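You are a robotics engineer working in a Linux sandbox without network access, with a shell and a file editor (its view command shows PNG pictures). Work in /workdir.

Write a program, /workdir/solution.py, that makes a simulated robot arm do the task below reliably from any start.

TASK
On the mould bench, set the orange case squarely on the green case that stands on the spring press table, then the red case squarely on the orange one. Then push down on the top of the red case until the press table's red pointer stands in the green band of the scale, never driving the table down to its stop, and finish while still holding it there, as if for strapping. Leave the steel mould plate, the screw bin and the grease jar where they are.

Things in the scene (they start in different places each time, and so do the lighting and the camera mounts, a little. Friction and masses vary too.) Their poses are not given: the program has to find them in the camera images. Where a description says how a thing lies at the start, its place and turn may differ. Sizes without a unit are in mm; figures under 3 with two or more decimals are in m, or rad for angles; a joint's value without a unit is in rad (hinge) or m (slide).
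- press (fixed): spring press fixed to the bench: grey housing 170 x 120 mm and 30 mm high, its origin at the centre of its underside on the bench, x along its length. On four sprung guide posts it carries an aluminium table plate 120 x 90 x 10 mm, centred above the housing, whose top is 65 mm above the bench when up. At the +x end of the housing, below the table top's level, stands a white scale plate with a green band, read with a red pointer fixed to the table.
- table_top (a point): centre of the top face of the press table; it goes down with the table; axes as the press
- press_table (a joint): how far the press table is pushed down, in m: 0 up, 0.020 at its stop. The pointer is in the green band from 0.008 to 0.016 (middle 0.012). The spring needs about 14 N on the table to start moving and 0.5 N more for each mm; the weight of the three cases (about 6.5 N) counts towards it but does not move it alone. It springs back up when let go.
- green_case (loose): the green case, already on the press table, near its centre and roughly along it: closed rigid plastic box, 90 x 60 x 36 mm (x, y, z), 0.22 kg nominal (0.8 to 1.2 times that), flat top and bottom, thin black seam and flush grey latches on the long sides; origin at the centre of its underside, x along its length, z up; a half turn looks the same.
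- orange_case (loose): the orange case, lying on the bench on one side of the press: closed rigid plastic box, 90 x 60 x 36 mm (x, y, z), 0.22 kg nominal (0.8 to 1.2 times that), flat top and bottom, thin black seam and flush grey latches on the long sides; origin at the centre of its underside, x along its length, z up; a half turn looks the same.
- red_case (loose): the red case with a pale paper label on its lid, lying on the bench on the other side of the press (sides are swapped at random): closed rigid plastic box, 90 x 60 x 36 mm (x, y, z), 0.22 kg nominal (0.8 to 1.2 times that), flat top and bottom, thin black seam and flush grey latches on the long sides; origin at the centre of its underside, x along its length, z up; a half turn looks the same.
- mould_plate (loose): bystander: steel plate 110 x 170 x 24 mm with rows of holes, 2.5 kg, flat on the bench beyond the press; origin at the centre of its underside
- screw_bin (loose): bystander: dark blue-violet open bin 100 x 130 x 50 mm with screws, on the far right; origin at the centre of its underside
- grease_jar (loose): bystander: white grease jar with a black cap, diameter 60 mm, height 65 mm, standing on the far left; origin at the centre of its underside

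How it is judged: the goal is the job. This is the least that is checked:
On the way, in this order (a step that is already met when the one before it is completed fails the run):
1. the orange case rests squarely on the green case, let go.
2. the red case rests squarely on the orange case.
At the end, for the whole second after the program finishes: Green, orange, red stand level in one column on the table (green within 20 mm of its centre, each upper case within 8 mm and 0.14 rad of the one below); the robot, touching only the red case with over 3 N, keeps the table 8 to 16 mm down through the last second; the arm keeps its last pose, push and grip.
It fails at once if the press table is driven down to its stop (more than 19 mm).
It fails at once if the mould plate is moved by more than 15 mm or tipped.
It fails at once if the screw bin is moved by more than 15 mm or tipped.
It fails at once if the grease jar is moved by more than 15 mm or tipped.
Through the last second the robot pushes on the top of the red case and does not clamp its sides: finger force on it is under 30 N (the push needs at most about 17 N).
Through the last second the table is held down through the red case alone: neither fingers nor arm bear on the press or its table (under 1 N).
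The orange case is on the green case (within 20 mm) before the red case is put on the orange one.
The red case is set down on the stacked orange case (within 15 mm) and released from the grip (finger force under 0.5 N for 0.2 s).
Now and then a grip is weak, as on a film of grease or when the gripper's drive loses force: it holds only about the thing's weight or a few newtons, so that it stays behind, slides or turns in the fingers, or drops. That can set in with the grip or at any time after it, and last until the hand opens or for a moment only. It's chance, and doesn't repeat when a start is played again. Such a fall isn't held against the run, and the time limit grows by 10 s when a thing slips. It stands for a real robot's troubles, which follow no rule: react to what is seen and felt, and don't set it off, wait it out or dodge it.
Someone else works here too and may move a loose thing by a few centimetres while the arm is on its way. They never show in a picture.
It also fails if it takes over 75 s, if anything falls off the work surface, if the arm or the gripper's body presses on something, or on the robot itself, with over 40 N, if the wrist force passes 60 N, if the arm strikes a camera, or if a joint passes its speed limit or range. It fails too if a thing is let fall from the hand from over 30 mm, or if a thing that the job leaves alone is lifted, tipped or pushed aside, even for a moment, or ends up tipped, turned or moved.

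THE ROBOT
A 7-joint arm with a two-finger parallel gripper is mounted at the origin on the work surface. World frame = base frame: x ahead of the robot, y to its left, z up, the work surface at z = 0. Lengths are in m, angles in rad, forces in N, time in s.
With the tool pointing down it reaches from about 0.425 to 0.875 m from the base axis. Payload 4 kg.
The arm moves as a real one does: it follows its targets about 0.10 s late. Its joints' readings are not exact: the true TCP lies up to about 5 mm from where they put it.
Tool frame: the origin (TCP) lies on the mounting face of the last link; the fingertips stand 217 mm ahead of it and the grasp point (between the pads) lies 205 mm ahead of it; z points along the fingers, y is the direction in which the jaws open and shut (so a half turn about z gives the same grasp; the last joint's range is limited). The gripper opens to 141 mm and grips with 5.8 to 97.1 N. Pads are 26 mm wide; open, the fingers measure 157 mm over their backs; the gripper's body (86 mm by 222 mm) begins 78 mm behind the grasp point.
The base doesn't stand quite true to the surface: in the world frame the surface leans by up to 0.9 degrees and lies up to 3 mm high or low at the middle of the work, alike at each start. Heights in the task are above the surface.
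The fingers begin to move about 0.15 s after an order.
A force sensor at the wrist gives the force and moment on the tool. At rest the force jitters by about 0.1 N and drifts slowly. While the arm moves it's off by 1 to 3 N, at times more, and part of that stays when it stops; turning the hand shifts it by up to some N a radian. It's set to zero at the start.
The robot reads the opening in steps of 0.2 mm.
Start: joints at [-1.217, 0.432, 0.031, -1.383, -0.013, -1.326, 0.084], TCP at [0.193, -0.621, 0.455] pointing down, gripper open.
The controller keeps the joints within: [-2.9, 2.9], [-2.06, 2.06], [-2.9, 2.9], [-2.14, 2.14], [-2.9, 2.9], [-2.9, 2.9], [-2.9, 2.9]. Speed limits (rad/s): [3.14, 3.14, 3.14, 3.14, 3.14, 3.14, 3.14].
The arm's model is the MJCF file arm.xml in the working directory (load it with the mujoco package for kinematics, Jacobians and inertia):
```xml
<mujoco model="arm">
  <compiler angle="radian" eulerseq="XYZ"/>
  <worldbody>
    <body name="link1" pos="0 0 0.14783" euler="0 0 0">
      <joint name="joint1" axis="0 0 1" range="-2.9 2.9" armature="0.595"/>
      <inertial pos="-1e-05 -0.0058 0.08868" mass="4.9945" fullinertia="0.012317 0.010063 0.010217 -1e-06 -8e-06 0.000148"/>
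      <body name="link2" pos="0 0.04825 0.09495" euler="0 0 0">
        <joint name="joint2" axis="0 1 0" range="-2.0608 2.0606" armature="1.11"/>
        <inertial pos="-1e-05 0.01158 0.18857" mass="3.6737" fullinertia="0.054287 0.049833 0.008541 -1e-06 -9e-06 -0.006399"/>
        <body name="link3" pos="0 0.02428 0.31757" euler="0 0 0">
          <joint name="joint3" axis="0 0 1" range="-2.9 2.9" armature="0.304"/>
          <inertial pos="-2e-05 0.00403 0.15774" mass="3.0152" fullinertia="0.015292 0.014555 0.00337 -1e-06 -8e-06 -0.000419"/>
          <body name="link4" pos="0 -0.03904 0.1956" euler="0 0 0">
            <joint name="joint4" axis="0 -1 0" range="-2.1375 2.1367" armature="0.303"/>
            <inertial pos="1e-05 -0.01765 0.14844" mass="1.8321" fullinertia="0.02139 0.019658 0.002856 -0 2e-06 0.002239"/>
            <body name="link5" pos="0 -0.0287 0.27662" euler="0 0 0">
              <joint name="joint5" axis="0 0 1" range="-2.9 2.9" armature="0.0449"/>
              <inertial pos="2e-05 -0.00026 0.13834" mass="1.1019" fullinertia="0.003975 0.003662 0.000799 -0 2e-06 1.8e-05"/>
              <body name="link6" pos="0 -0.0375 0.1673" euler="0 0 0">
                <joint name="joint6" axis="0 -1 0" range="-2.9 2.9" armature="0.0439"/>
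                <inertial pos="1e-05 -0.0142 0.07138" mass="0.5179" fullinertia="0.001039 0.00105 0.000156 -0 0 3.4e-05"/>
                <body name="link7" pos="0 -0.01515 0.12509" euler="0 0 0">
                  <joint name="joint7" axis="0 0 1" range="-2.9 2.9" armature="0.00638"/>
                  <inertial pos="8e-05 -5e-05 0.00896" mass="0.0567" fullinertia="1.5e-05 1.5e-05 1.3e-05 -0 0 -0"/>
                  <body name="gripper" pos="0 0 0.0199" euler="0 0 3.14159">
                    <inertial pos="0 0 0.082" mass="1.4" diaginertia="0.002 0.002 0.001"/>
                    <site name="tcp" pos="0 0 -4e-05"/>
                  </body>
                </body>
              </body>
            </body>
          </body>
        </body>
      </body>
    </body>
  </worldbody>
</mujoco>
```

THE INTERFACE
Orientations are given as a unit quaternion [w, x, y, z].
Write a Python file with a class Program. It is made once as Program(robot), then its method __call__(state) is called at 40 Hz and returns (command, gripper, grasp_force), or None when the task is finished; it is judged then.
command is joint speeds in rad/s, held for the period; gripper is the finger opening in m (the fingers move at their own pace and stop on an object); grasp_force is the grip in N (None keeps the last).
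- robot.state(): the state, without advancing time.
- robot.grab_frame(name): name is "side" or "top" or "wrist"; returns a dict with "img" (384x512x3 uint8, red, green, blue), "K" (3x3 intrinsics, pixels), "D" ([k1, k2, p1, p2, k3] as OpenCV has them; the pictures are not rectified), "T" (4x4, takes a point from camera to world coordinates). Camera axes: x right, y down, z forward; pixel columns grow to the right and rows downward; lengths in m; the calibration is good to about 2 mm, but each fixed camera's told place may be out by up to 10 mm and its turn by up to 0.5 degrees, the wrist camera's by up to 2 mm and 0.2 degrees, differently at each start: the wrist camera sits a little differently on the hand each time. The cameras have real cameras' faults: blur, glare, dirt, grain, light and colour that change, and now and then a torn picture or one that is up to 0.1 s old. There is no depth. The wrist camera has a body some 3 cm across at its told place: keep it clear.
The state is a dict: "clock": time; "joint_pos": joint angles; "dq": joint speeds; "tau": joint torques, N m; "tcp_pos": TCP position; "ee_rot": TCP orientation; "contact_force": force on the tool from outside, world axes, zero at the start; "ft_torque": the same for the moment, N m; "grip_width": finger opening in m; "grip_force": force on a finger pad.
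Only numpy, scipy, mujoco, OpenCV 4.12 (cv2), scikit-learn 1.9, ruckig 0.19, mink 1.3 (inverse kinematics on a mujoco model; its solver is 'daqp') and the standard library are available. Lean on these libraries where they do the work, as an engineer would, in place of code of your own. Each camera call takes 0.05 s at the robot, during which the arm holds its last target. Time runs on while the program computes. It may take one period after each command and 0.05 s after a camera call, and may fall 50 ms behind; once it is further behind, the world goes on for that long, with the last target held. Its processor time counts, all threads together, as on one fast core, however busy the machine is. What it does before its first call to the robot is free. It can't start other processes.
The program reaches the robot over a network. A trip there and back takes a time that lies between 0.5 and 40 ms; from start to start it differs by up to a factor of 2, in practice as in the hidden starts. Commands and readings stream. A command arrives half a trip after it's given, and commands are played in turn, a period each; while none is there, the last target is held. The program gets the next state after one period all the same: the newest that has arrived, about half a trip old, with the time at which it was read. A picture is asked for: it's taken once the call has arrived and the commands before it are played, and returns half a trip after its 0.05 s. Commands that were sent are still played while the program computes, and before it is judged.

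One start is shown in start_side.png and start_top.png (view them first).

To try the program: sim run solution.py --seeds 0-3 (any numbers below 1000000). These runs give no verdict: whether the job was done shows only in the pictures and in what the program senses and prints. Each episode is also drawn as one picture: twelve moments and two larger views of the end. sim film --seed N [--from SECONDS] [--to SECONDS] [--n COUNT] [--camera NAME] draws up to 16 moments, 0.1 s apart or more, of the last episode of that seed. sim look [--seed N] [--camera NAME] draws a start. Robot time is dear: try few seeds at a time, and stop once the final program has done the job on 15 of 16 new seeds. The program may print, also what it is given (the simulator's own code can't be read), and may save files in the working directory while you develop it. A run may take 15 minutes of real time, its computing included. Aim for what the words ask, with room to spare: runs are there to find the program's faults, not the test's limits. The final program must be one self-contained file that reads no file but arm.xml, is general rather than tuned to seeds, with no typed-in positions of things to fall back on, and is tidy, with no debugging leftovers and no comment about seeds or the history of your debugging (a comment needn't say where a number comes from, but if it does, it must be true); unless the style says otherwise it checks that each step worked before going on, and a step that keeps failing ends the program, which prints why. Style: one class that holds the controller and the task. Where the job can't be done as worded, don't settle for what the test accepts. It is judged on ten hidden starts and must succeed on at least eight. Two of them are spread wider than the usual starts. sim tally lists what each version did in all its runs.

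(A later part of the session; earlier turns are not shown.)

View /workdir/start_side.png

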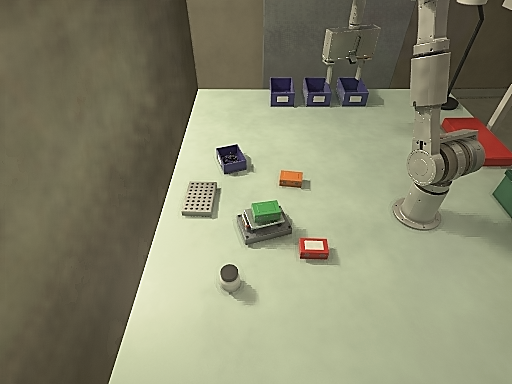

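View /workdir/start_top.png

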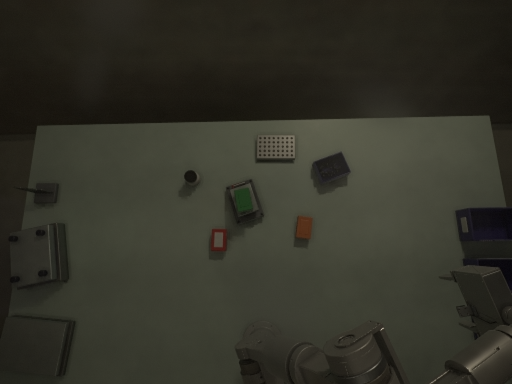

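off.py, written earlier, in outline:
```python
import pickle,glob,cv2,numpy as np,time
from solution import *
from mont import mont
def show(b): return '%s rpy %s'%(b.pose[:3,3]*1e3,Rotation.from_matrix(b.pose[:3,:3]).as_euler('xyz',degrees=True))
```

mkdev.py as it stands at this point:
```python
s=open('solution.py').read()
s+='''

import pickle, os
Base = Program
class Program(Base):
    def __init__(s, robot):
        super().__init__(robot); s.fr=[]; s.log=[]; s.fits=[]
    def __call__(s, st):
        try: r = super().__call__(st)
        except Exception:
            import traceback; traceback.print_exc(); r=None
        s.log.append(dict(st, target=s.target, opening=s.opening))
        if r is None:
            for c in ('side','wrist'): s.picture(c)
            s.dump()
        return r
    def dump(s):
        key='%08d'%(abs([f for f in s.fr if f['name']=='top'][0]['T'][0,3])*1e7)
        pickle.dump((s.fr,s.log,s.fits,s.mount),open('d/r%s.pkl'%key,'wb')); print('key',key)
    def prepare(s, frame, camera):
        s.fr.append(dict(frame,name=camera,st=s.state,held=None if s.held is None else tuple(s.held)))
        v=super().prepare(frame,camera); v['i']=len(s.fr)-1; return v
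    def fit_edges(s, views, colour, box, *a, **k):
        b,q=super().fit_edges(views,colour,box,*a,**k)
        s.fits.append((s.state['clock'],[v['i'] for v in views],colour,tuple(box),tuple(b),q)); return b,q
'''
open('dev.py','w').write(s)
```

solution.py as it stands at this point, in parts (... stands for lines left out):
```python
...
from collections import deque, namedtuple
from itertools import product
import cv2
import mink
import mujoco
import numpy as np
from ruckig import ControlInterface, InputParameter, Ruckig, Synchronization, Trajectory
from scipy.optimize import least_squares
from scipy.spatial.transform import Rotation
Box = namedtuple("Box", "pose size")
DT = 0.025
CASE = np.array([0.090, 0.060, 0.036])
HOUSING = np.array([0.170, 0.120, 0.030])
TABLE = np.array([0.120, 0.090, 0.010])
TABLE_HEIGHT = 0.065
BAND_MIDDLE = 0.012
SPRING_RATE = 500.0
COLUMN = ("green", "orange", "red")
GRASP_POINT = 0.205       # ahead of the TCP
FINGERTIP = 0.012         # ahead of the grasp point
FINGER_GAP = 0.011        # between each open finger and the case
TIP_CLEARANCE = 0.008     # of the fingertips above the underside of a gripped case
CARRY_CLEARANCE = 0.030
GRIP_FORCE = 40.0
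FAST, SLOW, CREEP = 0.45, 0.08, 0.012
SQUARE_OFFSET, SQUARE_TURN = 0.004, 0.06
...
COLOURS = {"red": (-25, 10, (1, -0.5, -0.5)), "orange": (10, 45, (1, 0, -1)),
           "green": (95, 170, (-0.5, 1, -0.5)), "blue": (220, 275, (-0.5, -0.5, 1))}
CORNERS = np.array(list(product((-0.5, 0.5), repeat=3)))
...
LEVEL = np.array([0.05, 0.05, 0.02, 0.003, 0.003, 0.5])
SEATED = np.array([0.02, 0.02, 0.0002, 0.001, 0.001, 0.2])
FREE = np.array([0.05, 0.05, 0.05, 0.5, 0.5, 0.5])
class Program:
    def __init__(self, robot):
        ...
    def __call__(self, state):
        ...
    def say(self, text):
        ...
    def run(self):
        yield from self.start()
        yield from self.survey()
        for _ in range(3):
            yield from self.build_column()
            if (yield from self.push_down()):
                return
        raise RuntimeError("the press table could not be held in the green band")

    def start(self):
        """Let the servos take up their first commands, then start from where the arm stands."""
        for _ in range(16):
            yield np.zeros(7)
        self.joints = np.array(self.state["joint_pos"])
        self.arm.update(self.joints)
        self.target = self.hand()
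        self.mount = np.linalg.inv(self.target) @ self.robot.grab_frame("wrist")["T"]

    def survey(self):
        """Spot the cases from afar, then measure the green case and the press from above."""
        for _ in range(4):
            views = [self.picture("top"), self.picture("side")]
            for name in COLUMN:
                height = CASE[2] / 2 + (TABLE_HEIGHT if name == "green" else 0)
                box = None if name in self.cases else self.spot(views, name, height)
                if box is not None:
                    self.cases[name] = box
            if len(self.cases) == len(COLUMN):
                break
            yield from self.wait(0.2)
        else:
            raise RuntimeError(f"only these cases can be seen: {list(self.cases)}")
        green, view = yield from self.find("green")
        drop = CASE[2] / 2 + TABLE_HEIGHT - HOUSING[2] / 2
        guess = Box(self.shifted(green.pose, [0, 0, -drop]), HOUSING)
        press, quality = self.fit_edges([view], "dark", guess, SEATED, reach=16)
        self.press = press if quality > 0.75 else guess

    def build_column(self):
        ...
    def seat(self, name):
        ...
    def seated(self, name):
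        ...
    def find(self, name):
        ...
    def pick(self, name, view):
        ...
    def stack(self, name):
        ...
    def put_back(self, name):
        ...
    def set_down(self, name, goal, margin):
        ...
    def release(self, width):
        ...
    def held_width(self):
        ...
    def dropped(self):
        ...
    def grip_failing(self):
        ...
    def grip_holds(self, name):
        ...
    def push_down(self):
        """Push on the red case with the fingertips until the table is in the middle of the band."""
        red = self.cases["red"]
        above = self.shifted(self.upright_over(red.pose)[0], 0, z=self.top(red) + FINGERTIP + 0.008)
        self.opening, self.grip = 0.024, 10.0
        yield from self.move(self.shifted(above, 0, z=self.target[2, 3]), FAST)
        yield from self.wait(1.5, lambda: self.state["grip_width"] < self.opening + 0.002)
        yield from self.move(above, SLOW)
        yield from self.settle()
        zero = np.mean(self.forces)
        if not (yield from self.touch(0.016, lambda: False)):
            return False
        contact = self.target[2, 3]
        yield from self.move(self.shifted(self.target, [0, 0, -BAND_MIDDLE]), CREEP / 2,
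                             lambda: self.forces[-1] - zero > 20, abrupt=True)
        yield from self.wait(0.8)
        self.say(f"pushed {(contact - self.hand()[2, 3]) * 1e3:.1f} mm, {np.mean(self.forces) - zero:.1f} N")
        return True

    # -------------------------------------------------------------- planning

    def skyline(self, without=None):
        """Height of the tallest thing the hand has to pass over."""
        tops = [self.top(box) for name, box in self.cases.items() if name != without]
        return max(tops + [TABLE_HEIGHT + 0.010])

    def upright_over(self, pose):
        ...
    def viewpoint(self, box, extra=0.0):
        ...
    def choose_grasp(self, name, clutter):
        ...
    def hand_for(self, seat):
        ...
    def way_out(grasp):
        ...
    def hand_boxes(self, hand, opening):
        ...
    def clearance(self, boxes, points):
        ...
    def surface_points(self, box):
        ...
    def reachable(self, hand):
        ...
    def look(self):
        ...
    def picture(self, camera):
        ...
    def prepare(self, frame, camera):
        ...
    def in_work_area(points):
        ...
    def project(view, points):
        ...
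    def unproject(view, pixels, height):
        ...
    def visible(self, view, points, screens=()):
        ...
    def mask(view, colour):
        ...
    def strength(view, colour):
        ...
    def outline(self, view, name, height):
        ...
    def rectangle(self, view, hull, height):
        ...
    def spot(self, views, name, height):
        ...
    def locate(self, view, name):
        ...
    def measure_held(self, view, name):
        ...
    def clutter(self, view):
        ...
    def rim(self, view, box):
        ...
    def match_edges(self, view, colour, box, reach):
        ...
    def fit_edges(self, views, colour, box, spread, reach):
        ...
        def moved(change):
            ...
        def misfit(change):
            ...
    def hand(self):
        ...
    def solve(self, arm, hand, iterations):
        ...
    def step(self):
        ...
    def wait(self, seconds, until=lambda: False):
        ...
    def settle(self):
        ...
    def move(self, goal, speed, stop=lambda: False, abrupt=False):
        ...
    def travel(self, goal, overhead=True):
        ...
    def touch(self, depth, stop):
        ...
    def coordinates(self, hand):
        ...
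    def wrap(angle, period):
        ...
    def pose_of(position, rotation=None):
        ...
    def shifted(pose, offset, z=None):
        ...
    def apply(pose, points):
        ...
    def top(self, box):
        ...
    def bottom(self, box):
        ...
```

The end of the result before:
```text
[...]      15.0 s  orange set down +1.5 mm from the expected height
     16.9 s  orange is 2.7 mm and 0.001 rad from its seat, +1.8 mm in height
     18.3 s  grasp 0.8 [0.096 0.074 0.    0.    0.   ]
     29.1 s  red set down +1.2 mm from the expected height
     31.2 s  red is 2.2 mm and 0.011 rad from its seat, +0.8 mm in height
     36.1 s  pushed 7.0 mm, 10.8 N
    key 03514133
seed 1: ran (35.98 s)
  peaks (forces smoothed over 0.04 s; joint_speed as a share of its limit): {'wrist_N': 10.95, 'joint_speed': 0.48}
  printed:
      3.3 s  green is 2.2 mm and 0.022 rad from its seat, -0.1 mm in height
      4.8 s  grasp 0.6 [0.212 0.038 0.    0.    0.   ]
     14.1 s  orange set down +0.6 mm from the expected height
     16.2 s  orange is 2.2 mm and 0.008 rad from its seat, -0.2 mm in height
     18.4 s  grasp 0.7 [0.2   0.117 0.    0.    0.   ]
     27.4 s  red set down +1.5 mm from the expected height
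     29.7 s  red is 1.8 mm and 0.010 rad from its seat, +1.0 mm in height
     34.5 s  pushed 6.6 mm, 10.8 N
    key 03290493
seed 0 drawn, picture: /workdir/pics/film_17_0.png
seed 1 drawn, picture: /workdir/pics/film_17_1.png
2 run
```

```bash
cd /workdir; cat > pl.py <<'E'
import pickle,sys,numpy as np
from scipy.spatial.transform import Rotation as Ro
np.set_printoptions(precision=1,suppress=True,linewidth=200)
fr,log,fits,mount=pickle.load(open('d/r%s.pkl'%sys.argv[1],'rb'))
a,b,n=float(sys.argv[2]),float(sys.argv[3]),int(sys.argv[4])
for l in [l for l in log if a<=l['clock']<=b and l['target'] is not None][::n]:
    R=Ro.from_quat(l['ee_rot'],scalar_first=True).as_matrix(); p=l['tcp_pos']+R[:,2]*.205
    print('%.2f'%l['clock'],'tz %.1f'%(l['target'][2,3]*1e3),'z %.1f'%(p[2]*1e3),'err',(p-l['target'][:3,3])*1e3,'F',l['contact_force'],'w %.1f g %.1f'%(l['grip_width']*1e3,l['grip_force']))
E
python pl.py 03514133 31 37 3; echo; python pl.py 03514133 5.5 17 6
cat > vf.py <<'E'
import pickle,sys
from off import *
fr,log,fits,mount=pickle.load(open('d/r%s.pkl'%sys.argv[1],'rb'))
a,b=(float(sys.argv[2]),float(sys.argv[3])) if len(sys.argv)>2 else (0,999)
P=Program(None);P.mount=mount;ims=[]
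for t,idx,c,b0,b1,q in fits:
    if not a<=t<=b: continue
    for i in idx:
        f=fr[i];P.state=f['st'];v=P.prepare(f,f['name']);B=Box(*b1)
        h=np.linalg.inv(v['hand'])@B.pose
        print('%.1f'%t,i,c,show(B),'q %.2f'%q,'in hand',h[:3,3]*1e3)
        im=draw(P,v,B,2,80) if f['name']=='wrist' else draw(P,v,B,4,40); cv2.putText(im,'%.1f %s %.2f'%(t,c,q),(2,14),0,.5,(255,255,0),1); ims.append(im)
mont(ims,'m0.png',6)
E
python vf.py 03514133
```

View /workdir/m0.png

View /workdir/pics/film_17_0.png

```text
31.01 tz 205.4 z 207.9 err [ 1.9 -0.4  2.6] F [-3.2 -1.   0. ] w 82.8 g 0.0
31.08 tz 205.4 z 207.9 err [ 1.8 -0.1  2.5] F [-3.2 -1.1  0. ] w 82.8 g 0.0
31.16 tz 205.4 z 207.8 err [1.8 0.  2.4] F [-3.2 -0.8 -0. ] w 82.8 g 0.0
31.30 tz 205.4 z 207.8 err [1.  0.2 2.4] F [-3.3 -0.7  0.1] w 82.8 g 0.0
31.38 tz 205.4 z 207.8 err [-4.1  1.3  2.4] F [-3.2 -0.8 -0.1] w 82.8 g 0.0
31.45 tz 205.4 z 207.5 err [-14.5   3.2   2.1] F [-5.8 -1.1  0.2] w 80.6 g 0.0
31.52 tz 205.4 z 207.5 err [-20.5   5.1   2.2] F [-4.9 -0.7  0.2] w 71.9 g 0.0
31.60 tz 205.4 z 207.7 err [-19.7   5.3   2.3] F [-3.7 -1.3  0.3] w 61.7 g 0.0
31.68 tz 205.4 z 207.6 err [-12.1   3.4   2.2] F [-2.8 -0.6  0.2] w 51.1 g 0.0
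31.75 tz 205.4 z 207.6 err [-1.9 -0.4  2.2] F [-1.6  0.   0.4] w 40.4 g 0.0
31.82 tz 205.4 z 207.5 err [ 1.7 -5.6  2.1] F [-1.8 -1.9 -0.3] w 29.8 g 0.0
31.90 tz 205.2 z 207.7 err [ 1.8 -6.9  2.5] F [-3.2 -1.8 -0.2] w 25.2 g 0.0
31.98 tz 202.3 z 207.5 err [ 1.2 -3.4  5.2] F [-4.3  1.   0.3] w 24.3 g 0.0
32.05 tz 196.5 z 206.9 err [ 1.   0.5 10.4] F [-3.5 -0.4  0.7] w 24.0 g 0.0
32.12 tz 191.2 z 204.3 err [ 2.7  1.1 13.1] F [-3.2 -1.3  1.4] w 24.0 g 0.0
32.20 tz 189.2 z 198.6 err [4.4 0.7 9.4] F [-2.8 -1.   0.1] w 24.0 g 0.0
32.27 tz 189.2 z 193.8 err [3.1 0.1 4.7] F [-3.4 -1.2 -1.4] w 24.0 g 0.0
32.35 tz 189.2 z 192.1 err [ 2.2 -0.1  3. ] F [-3.6 -1.  -0.5] w 24.0 g 0.0
32.42 tz 189.2 z 191.8 err [ 1.8 -0.1  2.6] F [-3.3 -1.   0.1] w 24.0 g 0.0
32.50 tz 189.1 z 191.7 err [1.9 0.1 2.5] F [-3.3 -0.7  0.1] w 24.0 g 0.0
32.58 tz 188.4 z 191.6 err [1.9 0.3 3.2] F [-3.3 -1.   0.2] w 24.0 g 0.0
32.65 tz 187.5 z 191.3 err [1.9 0.6 3.8] F [-3.3 -1.3  0.3] w 24.0 g 0.0
32.73 tz 186.6 z 190.4 err [1.8 1.1 3.9] F [-3.1 -1.   0.4] w 24.0 g 0.0
32.80 tz 185.7 z 189.5 err [1.8 0.8 3.8] F [-3.3 -1.2  0.1] w 24.0 g 0.0
32.88 tz 184.8 z 188.5 err [1.8 0.2 3.7] F [-3.3 -1.2 -0.1] w 24.0 g 0.0
32.95 tz 183.9 z 187.6 err [ 1.8 -0.2  3.7] F [-3.2 -1.  -0.1] w 24.0 g 0.0
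33.02 tz 183.0 z 186.7 err [ 1.9 -0.6  3.7] F [-3.3 -0.9  0. ] w 24.0 g 0.0
33.10 tz 182.1 z 185.8 err [ 1.9 -0.8  3.7] F [-3.3 -0.8  0.4] w 24.0 g 0.0
33.17 tz 181.2 z 184.9 err [ 1.9 -0.9  3.7] F [-3.  -0.9  0.2] w 24.0 g 0.0
33.25 tz 180.3 z 184.0 err [ 1.9 -1.   3.7] F [-3.  -0.9  0.1] w 24.0 g 0.0
33.33 tz 183.4 z 183.5 err [ 1.9 -1.   0.1] F [-3.3 -0.8  4.3] w 24.0 g 2.3
33.40 tz 182.9 z 183.5 err [ 1.9 -1.   0.6] F [-3.2 -0.6  4.7] w 24.0 g 2.4
33.48 tz 182.5 z 183.5 err [ 1.9 -1.   1. ] F [-3.1 -0.8  4.8] w 24.0 g 2.4
33.55 tz 182.0 z 183.5 err [ 1.9 -1.   1.5] F [-3.1 -0.8  4.7] w 24.0 g 2.4
33.62 tz 181.6 z 183.5 err [ 1.9 -1.   1.9] F [-3.2 -0.8  4.7] w 24.0 g 2.3
33.70 tz 181.1 z 183.5 err [ 1.9 -1.   2.4] F [-3.  -1.   4.8] w 24.0 g 2.3
33.77 tz 180.7 z 183.5 err [ 1.9 -1.   2.8] F [-3.  -1.1  4.8] w 24.0 g 2.4
33.85 tz 180.2 z 183.5 err [ 1.9 -1.   3.3] F [-3.2 -1.1  4.8] w 24.0 g 2.4
33.92 tz 179.8 z 183.5 err [ 1.9 -1.   3.7] F [-3.2 -1.   5. ] w 24.0 g 2.4
34.00 tz 179.3 z 183.5 err [ 1.9 -1.   4.2] F [-3.1 -1.4  5. ] w 24.0 g 2.4
34.08 tz 178.9 z 183.5 err [ 2.  -1.   4.6] F [-4.2 -1.   6.6] w 24.0 g 3.3
34.15 tz 178.4 z 183.4 err [ 2.  -1.   4.9] F [-4.3 -1.   7.6] w 24.0 g 3.7
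34.23 tz 178.0 z 183.2 err [ 2.  -1.   5.2] F [-4.5 -1.1  7.6] w 24.0 g 3.8
34.30 tz 177.5 z 182.7 err [ 2.  -1.   5.2] F [-4.7 -1.   7.6] w 24.0 g 3.9
34.38 tz 177.1 z 182.3 err [ 2.  -1.   5.2] F [-4.6 -1.   8.1] w 24.0 g 4.0
34.45 tz 176.6 z 181.9 err [ 2.  -1.   5.3] F [-4.9 -1.1  8.2] w 24.0 g 4.1
34.52 tz 176.2 z 181.5 err [ 2.  -1.   5.3] F [-4.9 -0.8  8.7] w 24.0 g 4.2
34.60 tz 175.7 z 181.0 err [ 2.  -1.   5.3] F [-5.  -1.   8.8] w 24.0 g 4.3
34.67 tz 175.3 z 180.6 err [ 2.  -1.   5.4] F [-5.  -0.8  9.1] w 24.0 g 4.4
34.75 tz 174.8 z 180.2 err [ 2.  -1.   5.4] F [-5.  -0.8  9.3] w 24.0 g 4.5
34.83 tz 174.4 z 179.8 err [ 2.  -1.   5.4] F [-5.2 -0.8  9.4] w 24.0 g 4.6
34.90 tz 173.9 z 179.4 err [ 2.  -1.   5.5] F [-5.5 -0.9  9.6] w 24.0 g 4.7
34.98 tz 173.5 z 179.0 err [ 2.  -1.   5.5] F [-5.3 -1.   9.7] w 24.0 g 4.8
35.05 tz 173.0 z 178.6 err [ 2.  -1.   5.5] F [-5.3 -0.9  9.8] w 24.0 g 4.9
35.12 tz 172.6 z 178.1 err [ 2.  -1.   5.6] F [-5.3 -1.  10. ] w 24.0 g 5.0
35.20 tz 172.1 z 177.7 err [ 2.  -1.   5.6] F [-5.6 -0.7 10.3] w 24.0 g 5.1
35.27 tz 171.7 z 177.3 err [ 2.  -1.   5.6] F [-5.8 -0.9 10.6] w 24.0 g 5.2
35.35 tz 171.5 z 176.9 err [ 2.  -1.   5.4] F [-5.6 -0.9 11. ] w 24.0 g 5.3
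35.42 tz 171.5 z 176.6 err [ 2. -1.  5.] F [-5.6 -1.1 10.7] w 24.0 g 5.4
35.50 tz 171.5 z 176.5 err [ 2. -1.  5.] F [-5.7 -0.9 10.9] w 24.0 g 5.4
35.58 tz 171.5 z 176.5 err [ 2.  -1.   4.9] F [-5.8 -0.9 10.9] w 24.0 g 5.4
35.65 tz 171.5 z 176.5 err [ 2.  -1.   4.9] F [-5.8 -1.  10.9] w 24.0 g 5.4
35.73 tz 171.5 z 176.5 err [ 2. -1.  5.] F [-5.5 -0.9 10.9] w 24.0 g 5.4
35.80 tz 171.5 z 176.5 err [ 2.  -1.   4.9] F [-5.7 -0.9 10.8] w 24.0 g 5.4
35.88 tz 171.5 z 176.5 err [ 2.  -1.   4.9] F [-5.8 -1.  10.7] w 24.0 g 5.4
35.95 tz 171.5 z 176.5 err [ 2.  -1.   4.9] F [-5.7 -0.8 10.9] w 24.0 g 5.4
36.02 tz 171.5 z 176.5 err [ 2.  -1.   4.9] F [-5.8 -1.1 11. ] w 24.0 g 5.4
36.10 tz 171.5 z 176.5 err [ 2.  -1.   4.9] F [-5.8 -1.  10.9] w 24.0 g 5.4

5.52 tz 131.6 z 133.6 err [ 1.8 -1.8  2. ] F [ 1.  -0.8  0.1] w 100.0 g 0.0
5.67 tz 131.6 z 133.7 err [ 1.4 -2.4  2. ] F [ 1.3 -0.5  0.1] w 100.0 g 0.0
5.88 tz 131.4 z 133.7 err [ 1.3 -1.1  2.3] F [ 1.3 -0.5  0. ] w 100.0 g 0.0
6.03 tz 129.3 z 133.3 err [ 4. 19.  4.] F [0.9 2.2 0.7] w 95.2 g 0.0
6.17 tz 127.0 z 131.0 err [ 4.9 18.7  4. ] F [ 0.8 -0.6  0.8] w 82.8 g 0.0
6.33 tz 126.6 z 129.0 err [ 0.3 -3.1  2.4] F [ 0.5 -3.8  0.4] w 82.1 g 0.0
6.47 tz 117.9 z 128.3 err [-0.3 -2.7 10.5] F [1.8 1.3 0.6] w 81.9 g 0.0
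6.62 tz 88.5 z 117.1 err [ 5.7 -1.9 28.5] F [ 1.1 -0.3  1.5] w 81.9 g 0.0
6.78 tz 65.6 z 87.0 err [ 3.5 -2.8 21.5] F [ 0.9 -0.8 -0.9] w 81.9 g 0.0
6.92 tz 63.0 z 67.7 err [ 1.4 -3.3  4.7] F [ 0.1 -1.1 -1. ] w 81.9 g 0.0
7.08 tz 63.0 z 65.6 err [ 1.9 -2.2  2.6] F [ 1.1 -0.4  0.1] w 81.9 g 0.0
7.22 tz 63.0 z 65.3 err [ 2.2 -1.5  2.3] F [ 1.1 -0.2 -0. ] w 81.9 g 0.0
7.43 tz 62.3 z 65.0 err [ 2.1 -1.1  2.8] F [ 1.1 -0.4 -0. ] w 81.9 g 0.0
7.58 tz 56.5 z 63.6 err [ 2.4 -1.3  7.1] F [ 1.6 -0.4  0.2] w 81.9 g 0.0
7.73 tz 50.5 z 57.6 err [ 2.1 -1.2  7. ] F [ 0.9 -0.1  0.1] w 81.9 g 0.0
7.88 tz 44.5 z 51.4 err [ 1.8 -1.5  6.9] F [ 1.1 -0.3  0.4] w 81.9 g 0.0
8.03 tz 38.5 z 45.3 err [ 1.7 -1.8  6.8] F [ 1.  -0.6 -0.2] w 81.9 g 0.0
8.18 tz 32.5 z 39.3 err [ 1.6 -2.   6.8] F [ 1.  -0.2  0.1] w 81.9 g 0.0
8.33 tz 26.5 z 33.3 err [ 1.5 -2.2  6.8] F [ 1.2 -1.1  0.3] w 81.9 g 0.0
8.48 tz 20.5 z 27.3 err [ 1.5 -2.2  6.8] F [ 1.  -0.5  0.3] w 81.9 g 0.0
8.63 tz 14.9 z 21.3 err [ 1.5 -2.2  6.4] F [ 1.2 -0.9 -0.4] w 81.9 g 0.0
8.78 tz 14.5 z 16.6 err [ 1.3 -1.9  2.1] F [ 1.4 -0.2 -0.5] w 81.9 g 0.0
8.93 tz 14.5 z 16.3 err [ 1.5 -2.1  1.8] F [ 0.9 -0.4 -0.1] w 81.9 g 0.0
9.08 tz 14.5 z 16.3 err [ 1.5 -2.1  1.8] F [ 0.9 -0.4  0. ] w 81.5 g 0.0
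9.23 tz 14.5 z 16.3 err [ 1.5 -2.1  1.8] F [ 1.  -0.4 -0. ] w 64.3 g 0.0
9.38 tz 14.5 z 16.3 err [ 1.4 -2.2  1.8] F [ 1.4 -0.5 -0.6] w 59.9 g 40.0
9.60 tz 17.7 z 16.3 err [ 1.4 -2.2 -1.5] F [ 1.3 -0.6 -0.2] w 59.9 g 40.0
9.75 tz 44.1 z 18.8 err [ -0.1  -1.4 -25.2] F [ 1.3 -0.8 -5.1] w 59.9 g 40.0
9.90 tz 91.9 z 48.9 err [ -3.8  -0.8 -42.9] F [ 0.2  0.3 -4.5] w 59.9 g 40.0
10.05 tz 131.7 z 97.3 err [ -2.5  -3.2 -34.4] F [ 0.9  0.4 -1.8] w 59.9 g 40.0
10.20 tz 144.4 z 133.4 err [ -0.7  -2.7 -11.1] F [ 0.8  0.1 -0.6] w 59.9 g 40.0
10.35 tz 144.6 z 143.7 err [ 0.6 -0.3 -0.9] F [ 1.4  0.  -2. ] w 59.9 g 40.0
10.50 tz 144.6 z 144.8 err [-0.5 -1.9  0.1] F [ 1.  -0.5 -2.2] w 59.9 g 40.0
10.65 tz 144.6 z 145.8 err [-0.8 -3.5  1.2] F [ 1.3 -0.5 -2.1] w 59.9 g 40.0
10.80 tz 144.6 z 146.4 err [-0.8 -4.   1.8] F [ 0.7 -0.7 -2.3] w 59.9 g 40.0
10.95 tz 144.6 z 146.7 err [ 0.1 -3.1  2. ] F [ 1.2 -0.4 -2.4] w 59.9 g 40.0
11.10 tz 144.6 z 146.8 err [ 0.6 -2.4  2.1] F [ 1.1 -0.6 -2.5] w 59.9 g 40.0
11.31 tz 144.6 z 146.8 err [ 0.6 -2.6  2.2] F [ 0.9 -0.4 -2.6] w 59.9 g 40.0
11.46 tz 144.8 z 147.2 err [ -5.3 -16.7   2.5] F [ 0.6 -1.9 -3. ] w 59.9 g 40.0
11.61 tz 145.0 z 149.1 err [-13.3 -43.7   4.1] F [-0.8 -4.2 -2.2] w 59.9 g 40.0
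11.76 tz 145.5 z 149.3 err [-12.4 -58.8   3.9] F [ 0.9 -2.7 -1.8] w 59.9 g 40.0
11.91 tz 145.9 z 149.6 err [ -2.5 -54.    3.7] F [ 1.1 -0.9 -1.3] w 59.9 g 40.0
12.06 tz 146.3 z 150.1 err [  4.4 -51.5   3.8] F [-0.8  0.4 -3.2] w 59.9 g 40.0
12.21 tz 146.8 z 150.6 err [ 10.5 -49.    3.8] F [-1.2 -1.1 -1.7] w 59.9 g 40.0
12.36 tz 147.1 z 151.0 err [ 13.5 -36.9   3.9] F [-1.5  1.7 -3.3] w 59.9 g 40.0
12.51 tz 147.3 z 151.4 err [ 10.  -13.8   4.1] F [-4.   2.4 -2.9] w 59.9 g 40.0
12.66 tz 147.3 z 151.3 err [4.7 3.4 4. ] F [-3.5  0.9 -2. ] w 59.9 g 40.0
12.81 tz 147.3 z 150.5 err [2.8 1.5 3.2] F [-3.2 -0.9 -2.3] w 59.9 g 40.0
12.96 tz 147.3 z 150.1 err [ 1.7 -0.1  2.8] F [-3.2 -1.1 -2.2] w 59.9 g 40.0
13.11 tz 147.3 z 149.9 err [ 1.9 -0.8  2.6] F [-3.1 -0.9 -2.4] w 59.9 g 40.0
13.32 tz 144.1 z 149.8 err [-0.7 -0.1  5.7] F [-3.2 -1.2 -2.4] w 59.9 g 40.0
13.47 tz 129.1 z 143.9 err [-10.5   2.2  14.8] F [-5.1 -0.6 -1.3] w 59.9 g 40.0
13.62 tz 124.2 z 129.2 err [-1.5 -0.6  4.9] F [-3.5 -0.5 -4.3] w 59.9 g 40.0
13.77 tz 124.2 z 126.0 err [ 2.2 -5.4  1.8] F [-3.1 -2.2 -2.2] w 59.9 g 40.0
13.92 tz 124.2 z 126.2 err [ 1.6 -0.9  2. ] F [-3.6 -1.5 -2.4] w 59.9 g 40.0
14.07 tz 124.2 z 126.4 err [ 2.  -0.4  2.1] F [-3.3 -0.8 -2.3] w 59.9 g 40.0
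14.22 tz 124.0 z 126.4 err [ 2.  -0.5  2.3] F [-3.3 -1.  -2.3] w 59.9 g 40.0
14.37 tz 122.3 z 125.9 err [2.1 0.1 3.7] F [-3.6 -1.  -2.3] w 59.9 g 40.0
14.52 tz 120.5 z 124.8 err [3.2 0.5 4.3] F [-3.4 -0.9 -2.2] w 59.9 g 40.0
14.67 tz 118.7 z 123.4 err [4.2 0.9 4.8] F [-3.2 -0.6 -2.1] w 59.9 g 40.0
14.82 tz 116.9 z 121.0 err [3.4 0.1 4.2] F [-3.5 -0.9 -2.2] w 59.9 g 40.0
14.97 tz 115.1 z 118.8 err [ 2.7 -0.5  3.8] F [-3.4 -1.  -2.2] w 59.9 g 40.0
15.12 tz 118.3 z 118.3 err [ 2.5 -0.7 -0. ] F [-3.1 -0.6  3. ] w 59.9 g 40.0
15.27 tz 118.3 z 118.3 err [ 2.3 -1.  -0.1] F [-3.4 -1.1  0.4] w 67.6 g 0.0
15.42 tz 118.3 z 118.1 err [ 1.5 -1.1 -0.2] F [-3.6 -1.1 -0.2] w 81.2 g 0.0
15.57 tz 118.4 z 118.9 err [ 1.3 -1.   0.5] F [-3.2 -1.1 -0.1] w 82.1 g 0.0
15.72 tz 127.0 z 119.9 err [ 1.1 -1.1 -7. ] F [-3.  -0.9 -0.6] w 82.1 g 0.0
15.87 tz 151.0 z 132.7 err [  1.1  -1.1 -18.3] F [-2.9 -0.5 -1.4] w 82.1 g 0.0
16.02 tz 162.5 z 156.3 err [ 2.4 -0.9 -6.2] F [-3.6 -1.4  1.1] w 82.1 g 0.0
16.17 tz 162.8 z 164.8 err [ 4.1 -1.4  2. ] F [-3.3 -1.1  0.4] w 82.1 g 0.0
16.32 tz 164.8 z 166.5 err [21.4 -7.7  1.7] F [-1.  -0.7  0.3] w 82.1 g 0.0
16.47 tz 167.2 z 168.6 err [ 22.  -11.8   1.4] F [-3.6 -2.1  0.2] w 82.1 g 0.0
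16.62 tz 167.6 z 170.8 err [ 4.7 -0.1  3.1] F [-4.5  0.9  0.1] w 82.1 g 0.0
16.77 tz 167.6 z 170.4 err [2.  0.5 2.7] F [-3.7 -0.1 -0.1] w 82.1 g 0.0
16.92 tz 167.6 z 170.1 err [2.1 0.1 2.4] F [-3.3 -1.1  0. ] w 82.1 g 0.0
3.7 2 green [526.3  61.3  76.6] rpy [  0.   -0.  164.1] q 1.00 in hand [52.  13.1 63.6]
3.7 2 dark [520.8  58.    8.7] rpy [  0.  -0. 161.] q 0.81 in hand [ 47.3  17.5 131.6]
5.7 3 orange [ 481.1 -322.8   13. ] rpy [ 0.   0.  87.2] q 1.00 in hand [ 45.6   3.5 121. ]
7.3 4 orange [ 480.2 -322.3   12.5] rpy [ 0.  -0.  87.6] q 1.00 in hand [-1.8  3.2 52.6]
9.4 5 orange [ 481.2 -321.8   11.1] rpy [-0.   0.3 88. ] q 1.00 in hand [-2.6  0.6  5.1]
11.2 6 orange [ 480.4 -321.8  142.1] rpy [-0.   0.3 88.1] q 1.00 in hand [-2.6  0.7  4.7]
13.2 7 orange [507.6  66.6 145.6] rpy [  0.1   0.2 163.9] q 1.00 in hand [-2.1  0.5  4.2]
13.2 7 green [525.6  61.1  76.6] rpy [  0.   -0.  164.2] q 1.00 in hand [16.4  0.6 73.3]
16.9 8 orange [528.2  60.9 114.4] rpy [  0.    0.  164.2] q 1.00 in hand [49.5  0.3 55.9]
18.3 9 red [510.3 293.8  13. ] rpy [  0.   -0.  118.2] q 1.00 in hand [ 44.4   2.9 159.2]
21.5 10 red [511.2 291.   12.5] rpy [  0.   -0.  118.4] q 1.00 in hand [-2.2 -3.2 52.7]
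23.6 11 red [512.3 292.3  13.7] rpy [  0.    0.2 118.9] q 1.00 in hand [1.8 0.3 2.6]
25.1 12 red [512.7 292.5 182.6] rpy [ -0.1   0.2 118.7] q 1.00 in hand [1.8 0.5 1.7]
27.2 13 red [509.2  67.  183.4] rpy [ -0.1  -0.3 -16.4] q 0.97 in hand [1.7 0.  1.4]
27.2 13 orange [528.3  60.8 114.4] rpy [  0.  -0. 164.] q 1.00 in hand [21.4  0.6 70.6]
31.2 14 red [530.5  60.7 151.2] rpy [  0.   -0.  164.6] q 0.99 in hand [49.3 -0.  56.8]
```

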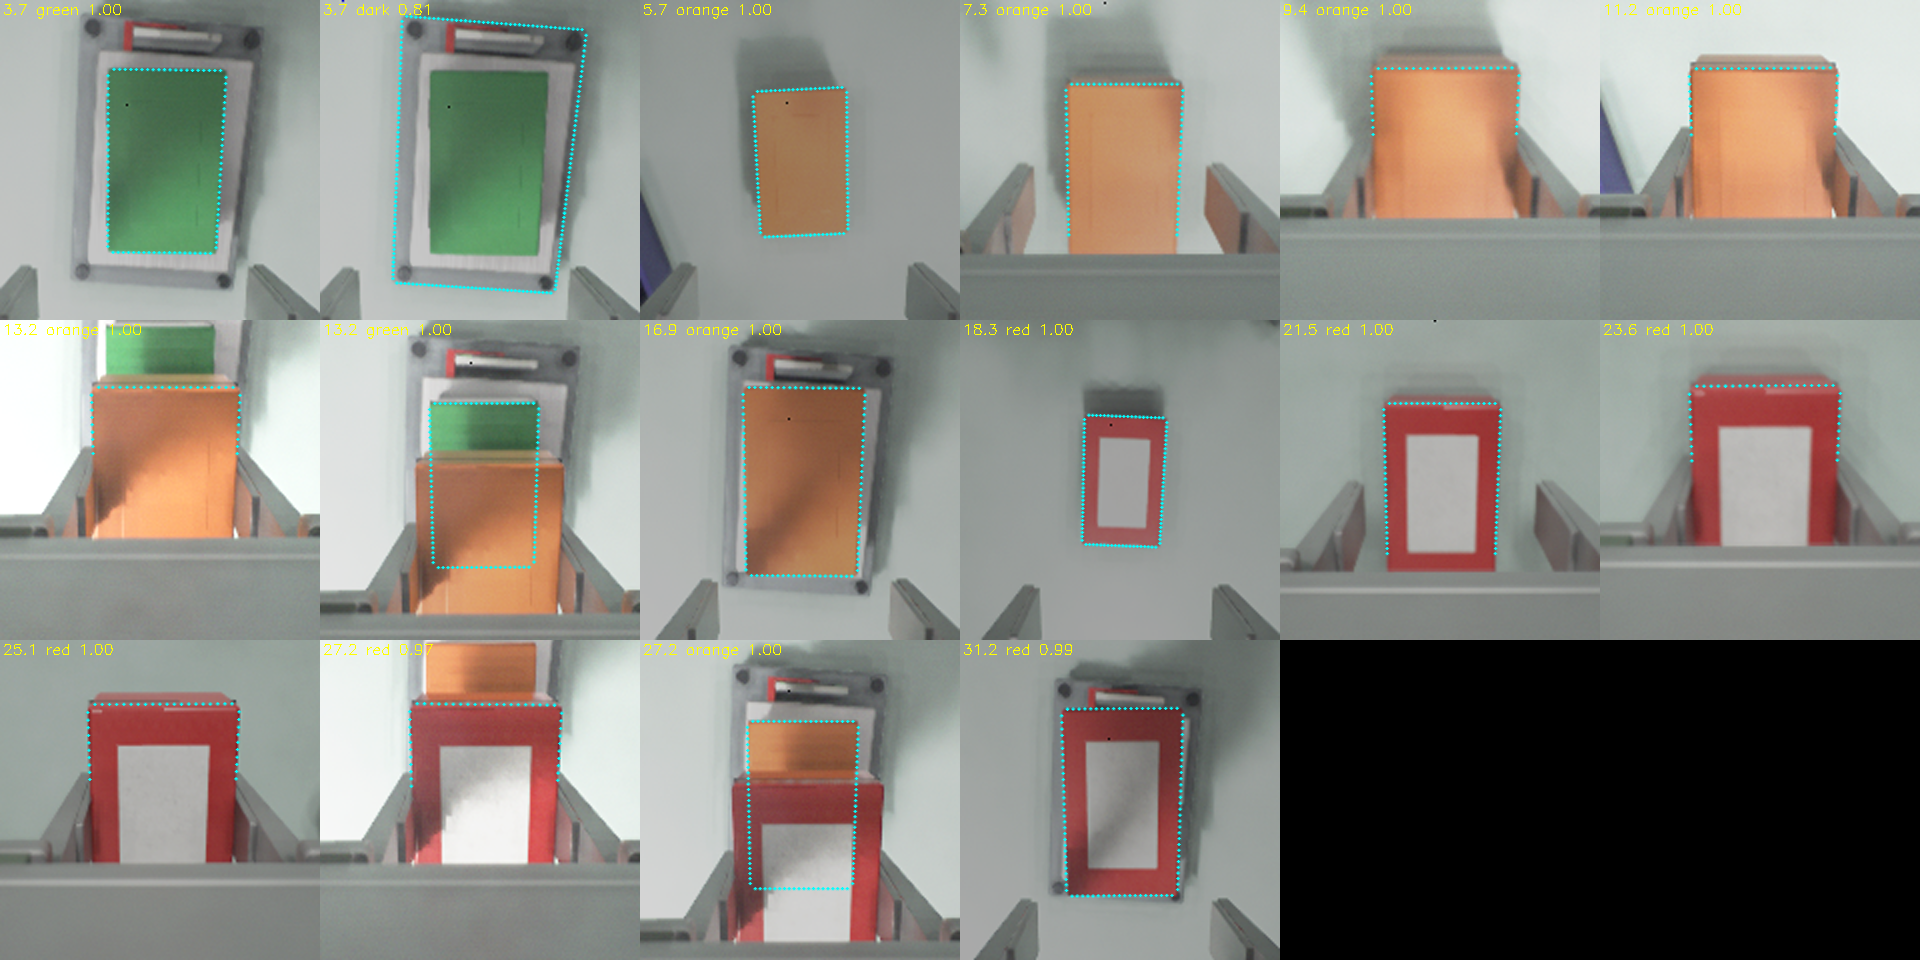

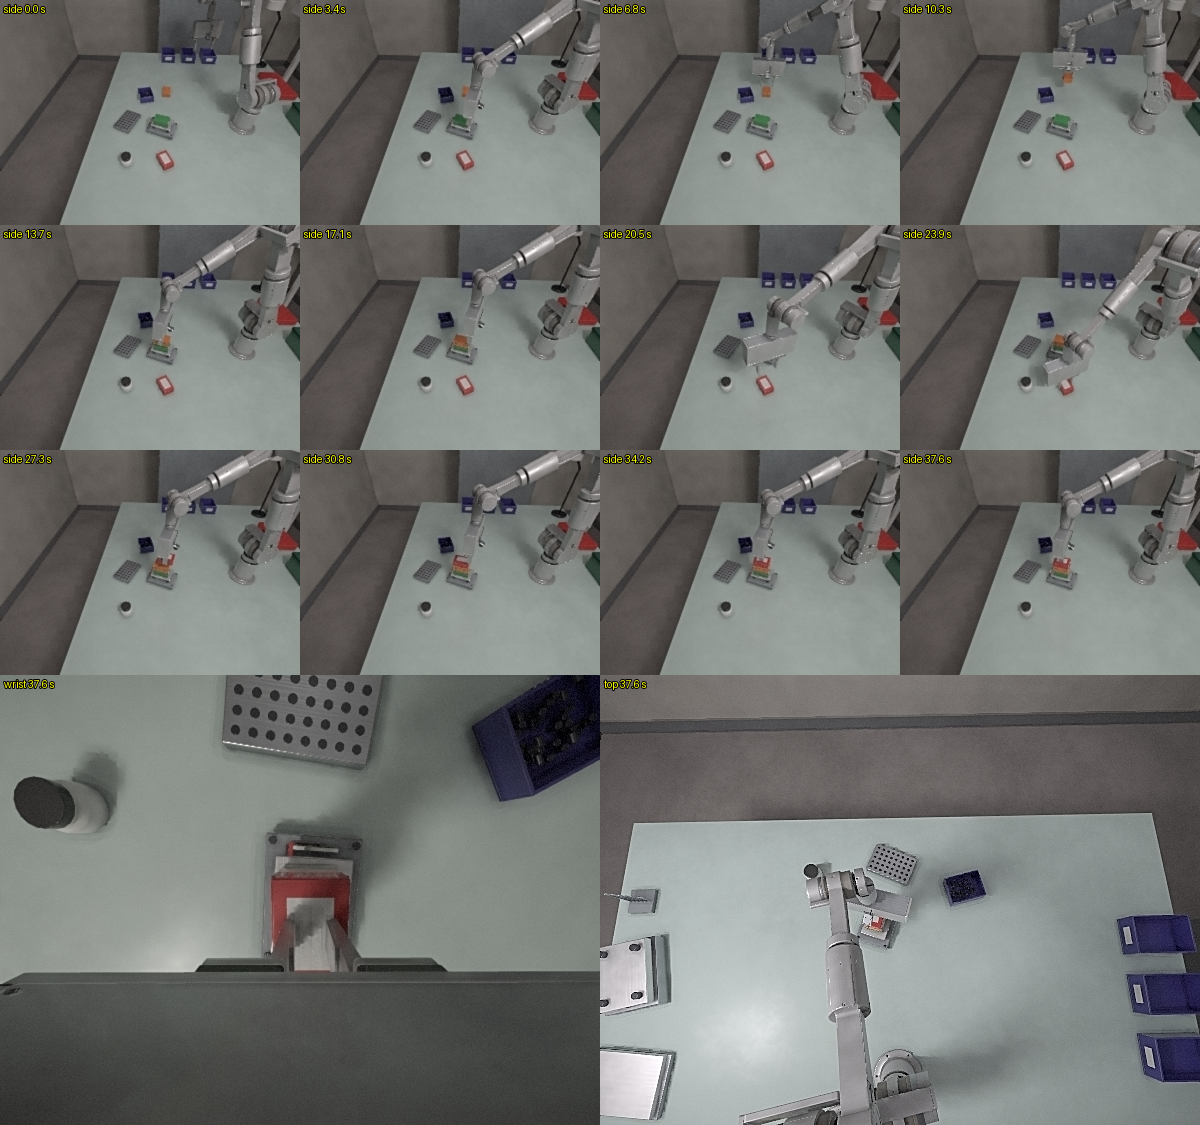

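```bash
cd /workdir; python - <<'E'
s=open('solution.py').read()
a=s.index('    def start(self):'); b=s.index('    def survey')
s=s[:a]+'''    def start(self):
        self.joints = np.array(self.state["joint_pos"])
        self.arm.update(self.joints)
        self.target = self.hand()
        self.mount = np.linalg.inv(self.target) @ self.robot.grab_frame("wrist")["T"]

'''+s[b:]
s=s.replace("yield from self.start()","self.start()")
s=s.replace('''        green, view = yield from self.find("green")
''','''        yield from self.travel(self.viewpoint(self.cases["green"]))
        yield from self.wait(0.8)
        self.joints = np.array(self.state["joint_pos"])     # takes out the servos' standing error
        green, view = yield from self.find("green")
''')
a=s.index('        contact = self.target[2, 3]'); b=s.index('    # -------------------------------------------------------------- planning')
s=s[:a]+'''        contact = self.hand()[2, 3]
        travel = 0.0
        for _ in range(4):
            yield from self.move(self.shifted(self.target, [0, 0, travel - BAND_MIDDLE]), CREEP,
                                 lambda: self.forces[-1] - zero > 19, abrupt=True)
            yield from self.wait(0.5)
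            travel, force = contact - self.hand()[2, 3], np.mean(self.forces) - zero
            if abs(travel - BAND_MIDDLE) < 0.0008:
                break
        self.say(f"pushed {travel * 1e3:.1f} mm, {force:.1f} N")
        return True

'''+s[b:]
open('solution.py','w').write(s)
E
python mkdev.py; sim run dev.py --seeds 2-9
```

```text
seed 2: ran (34.48 s)
  peaks (forces smoothed over 0.04 s; joint_speed as a share of its limit): {'wrist_N': 14.08, 'joint_speed': 0.47}; upsets: ['orange_case was moved 19 mm at 1.5 s']
  printed:
      4.3 s  green is 0.0 mm and 0.000 rad from its seat, +0.0 mm in height
      5.8 s  grasp 0.1 [0.027 0.061 2.    0.    0.   ]
     14.8 s  orange set down +0.6 mm from the expected height
     16.8 s  orange is 1.5 mm and 0.016 rad from its seat, +0.2 mm in height
     18.2 s  grasp 0.6 [0.161 0.156 2.    0.    0.   ]
     26.9 s  red set down +1.9 mm from the expected height
     28.9 s  red is 0.9 mm and 0.004 rad from its seat, +1.1 mm in height
     33.1 s  pushed 11.9 mm, 13.8 N
    key 03440337
seed 3: ran (34.64 s)
  peaks (forces smoothed over 0.04 s; joint_speed as a share of its limit): {'wrist_N': 14.3, 'joint_speed': 0.55}; upsets: ['orange_case was moved 25 mm at 1.1 s']
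  printed:
      4.4 s  green is 5.0 mm and 0.081 rad from its seat, -0.0 mm in height
      6.2 s  grasp 0.2 [0.171 0.086 2.    0.    0.   ]
     15.1 s  orange set down +0.7 mm from the expected height
     17.0 s  orange is 0.9 mm and 0.001 rad from its seat, +0.1 mm in height
     18.4 s  grasp 0.3 [0.191 0.039 0.    0.    0.   ]
     27.1 s  red set down +1.1 mm from the expected height
     28.9 s  red is 1.1 mm and 0.005 rad from its seat, +0.9 mm in height
     33.2 s  pushed 11.8 mm, 13.8 N
    key 03565981
seed 4: ran (34.98 s)
  peaks (forces smoothed over 0.04 s; joint_speed as a share of its limit): {'wrist_N': 13.71, 'joint_speed': 0.51}
  printed:
      4.3 s  green is 0.0 mm and 0.000 rad from its seat, +0.0 mm in height
      6.0 s  grasp 0.4 [0.072 0.047 2.    0.    0.   ]
     14.4 s  orange set down +1.7 mm from the expected height
     16.4 s  orange is 1.8 mm and 0.028 rad from its seat, +0.4 mm in height
     18.4 s  grasp 0.8 [0.275 0.042 2.    0.    0.   ]
     27.4 s  red set down +2.9 mm from the expected height
     29.4 s  red is 2.1 mm and 0.013 rad from its seat, +2.5 mm in height
     33.6 s  pushed 11.7 mm, 13.4 N
    key 03309337
seed 5: ran (35.37 s)
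  peaks (forces smoothed over 0.04 s; joint_speed as a share of its limit): {'wrist_N': 14.59, 'joint_speed': 0.58}
  printed:
      4.3 s  green is 5.3 mm and 0.110 rad from its seat, -0.2 mm in height
      5.9 s  grasp 0.5 [0.164 0.035 2.    0.    0.   ]
     14.7 s  orange set down -2.2 mm from the expected height
     16.9 s  orange is 0.2 mm and 0.022 rad from its seat, -0.6 mm in height
     18.6 s  grasp 0.8 [0.24  inf 2.   0.   0.  ]
     27.7 s  red set down +1.8 mm from the expected height
     29.9 s  red is 0.6 mm and 0.002 rad from its seat, +1.4 mm in height
     33.9 s  pushed 11.8 mm, 13.9 N
    key 03410323
seed 6: ran (62.2 s)
  peaks (forces smoothed over 0.04 s; joint_speed as a share of its limit): {'wrist_N': 53.26, 'joint_speed': 0.4}
  printed:
      4.1 s  green is 6.0 mm and 0.040 rad from its seat, -1.3 mm in height
      6.3 s  grasp 0.1 [0.124 0.127 2.    0.    0.   ]
     14.9 s  orange set down +2.0 mm from the expected height
     16.9 s  orange is 4.0 mm and 0.027 rad from its seat, +1.5 mm in height
     16.9 s  grasp 0.0 [0.012 0.143 2.    0.    0.   ]
     20.0 s  the grip on orange has failed
     23.2 s  orange set down -3.6 mm from the expected height
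     25.1 s  grasp 0.0 [0.012 0.142 2.    0.    0.   ]
     31.0 s  orange set down +2.1 mm from the expected height
     32.9 s  orange is 3.5 mm and 0.024 rad from its seat, +1.4 mm in height
     35.2 s  grasp 0.6 [0.307   inf 2.    0.    0.   ]
     39.5 s  the grip on red has failed
     42.8 s  red set down -4.8 mm from the expected height
     45.1 s  grasp 0.6 [0.306   inf 2.    0.    0.   ]
     54.4 s  red set down +1.0 mm from the expected height
     56.4 s  red is 2.8 mm and 0.016 rad from its seat, +0.9 mm in height
     60.8 s  pushed 11.7 mm, 13.4 N
    key 03664558
seed 7: ran (36.06 s)
  peaks (forces smoothed over 0.04 s; joint_speed as a share of its limit): {'wrist_N': 13.99, 'joint_speed': 0.59}
  printed:
      4.1 s  green is 4.8 mm and 0.076 rad from its seat, +0.0 mm in height
      6.1 s  grasp 0.7 [0.157 0.128 2.    0.    0.   ]
     15.5 s  orange set down +1.0 mm from the expected height
     17.5 s  orange is 0.6 mm and 0.009 rad from its seat, +0.5 mm in height
     19.3 s  grasp 0.8 [0.058 0.055 0.    0.    0.   ]
     28.3 s  red set down +0.8 mm from the expected height
     30.3 s  red is 3.3 mm and 0.003 rad from its seat, +2.4 mm in height
     34.6 s  pushed 11.8 mm, 13.8 N
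    key 03247658
seed 8: ran (35.44 s)
  peaks (forces smoothed over 0.04 s; joint_speed as a share of its limit): {'wrist_N': 13.96, 'joint_speed': 0.48}; upsets: ['orange_case was moved 16 mm at 5.6 s']
  printed:
      4.5 s  green is 4.8 mm and 0.033 rad from its seat, -0.4 mm in height
      6.6 s  grasp 0.2 [0.398 0.012 2.    0.    0.   ]
     15.8 s  orange set down +1.2 mm from the expected height
     17.7 s  orange is 0.9 mm and 0.012 rad from its seat, +0.6 mm in height
     19.1 s  grasp 0.4 [0.197   inf 0.    0.    0.   ]
     27.8 s  red set down +1.2 mm from the expected height
     29.8 s  red is 0.9 mm and 0.016 rad from its seat, +0.7 mm in height
     34.0 s  pushed 11.8 mm, 13.7 N
    key 03629865
seed 9: ran (36.74 s)
  peaks (forces smoothed over 0.04 s; joint_speed as a share of its limit): {'wrist_N': 14.05, 'joint_speed': 0.58}; upsets: ['orange_case was moved 22 mm at 1.2 s']
  printed:
      3.7 s  green is 6.3 mm and 0.102 rad from its seat, -0.3 mm in height
      6.0 s  grasp 0.6 [0.124   inf 2.    0.    0.   ]
     15.4 s  orange set down +1.7 mm from the expected height
     17.5 s  orange is 0.9 mm and 0.005 rad from its seat, -0.4 mm in height
     19.3 s  grasp 0.1 [0.305 0.126 0.    0.    0.   ]
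     28.4 s  red set down +2.8 mm from the expected height
     31.1 s  red is 1.7 mm and 0.002 rad from its seat, +1.8 mm in height
     35.3 s  pushed 11.9 mm, 13.8 N
    key 03440574
seed 2 drawn, picture: /workdir/pics/film_25_2.png
seed 3 drawn, picture: /workdir/pics/film_25_3.png
seed 4 drawn, picture: /workdir/pics/film_25_4.png
seed 5 drawn, picture: /workdir/pics/film_25_5.png
seed 6 drawn, picture: /workdir/pics/film_25_6.png
seed 7 drawn, picture: /workdir/pics/film_25_7.png
seed 8 drawn, picture: /workdir/pics/film_25_8.png
seed 9 drawn, picture: /workdir/pics/film_25_9.png
8 run
```

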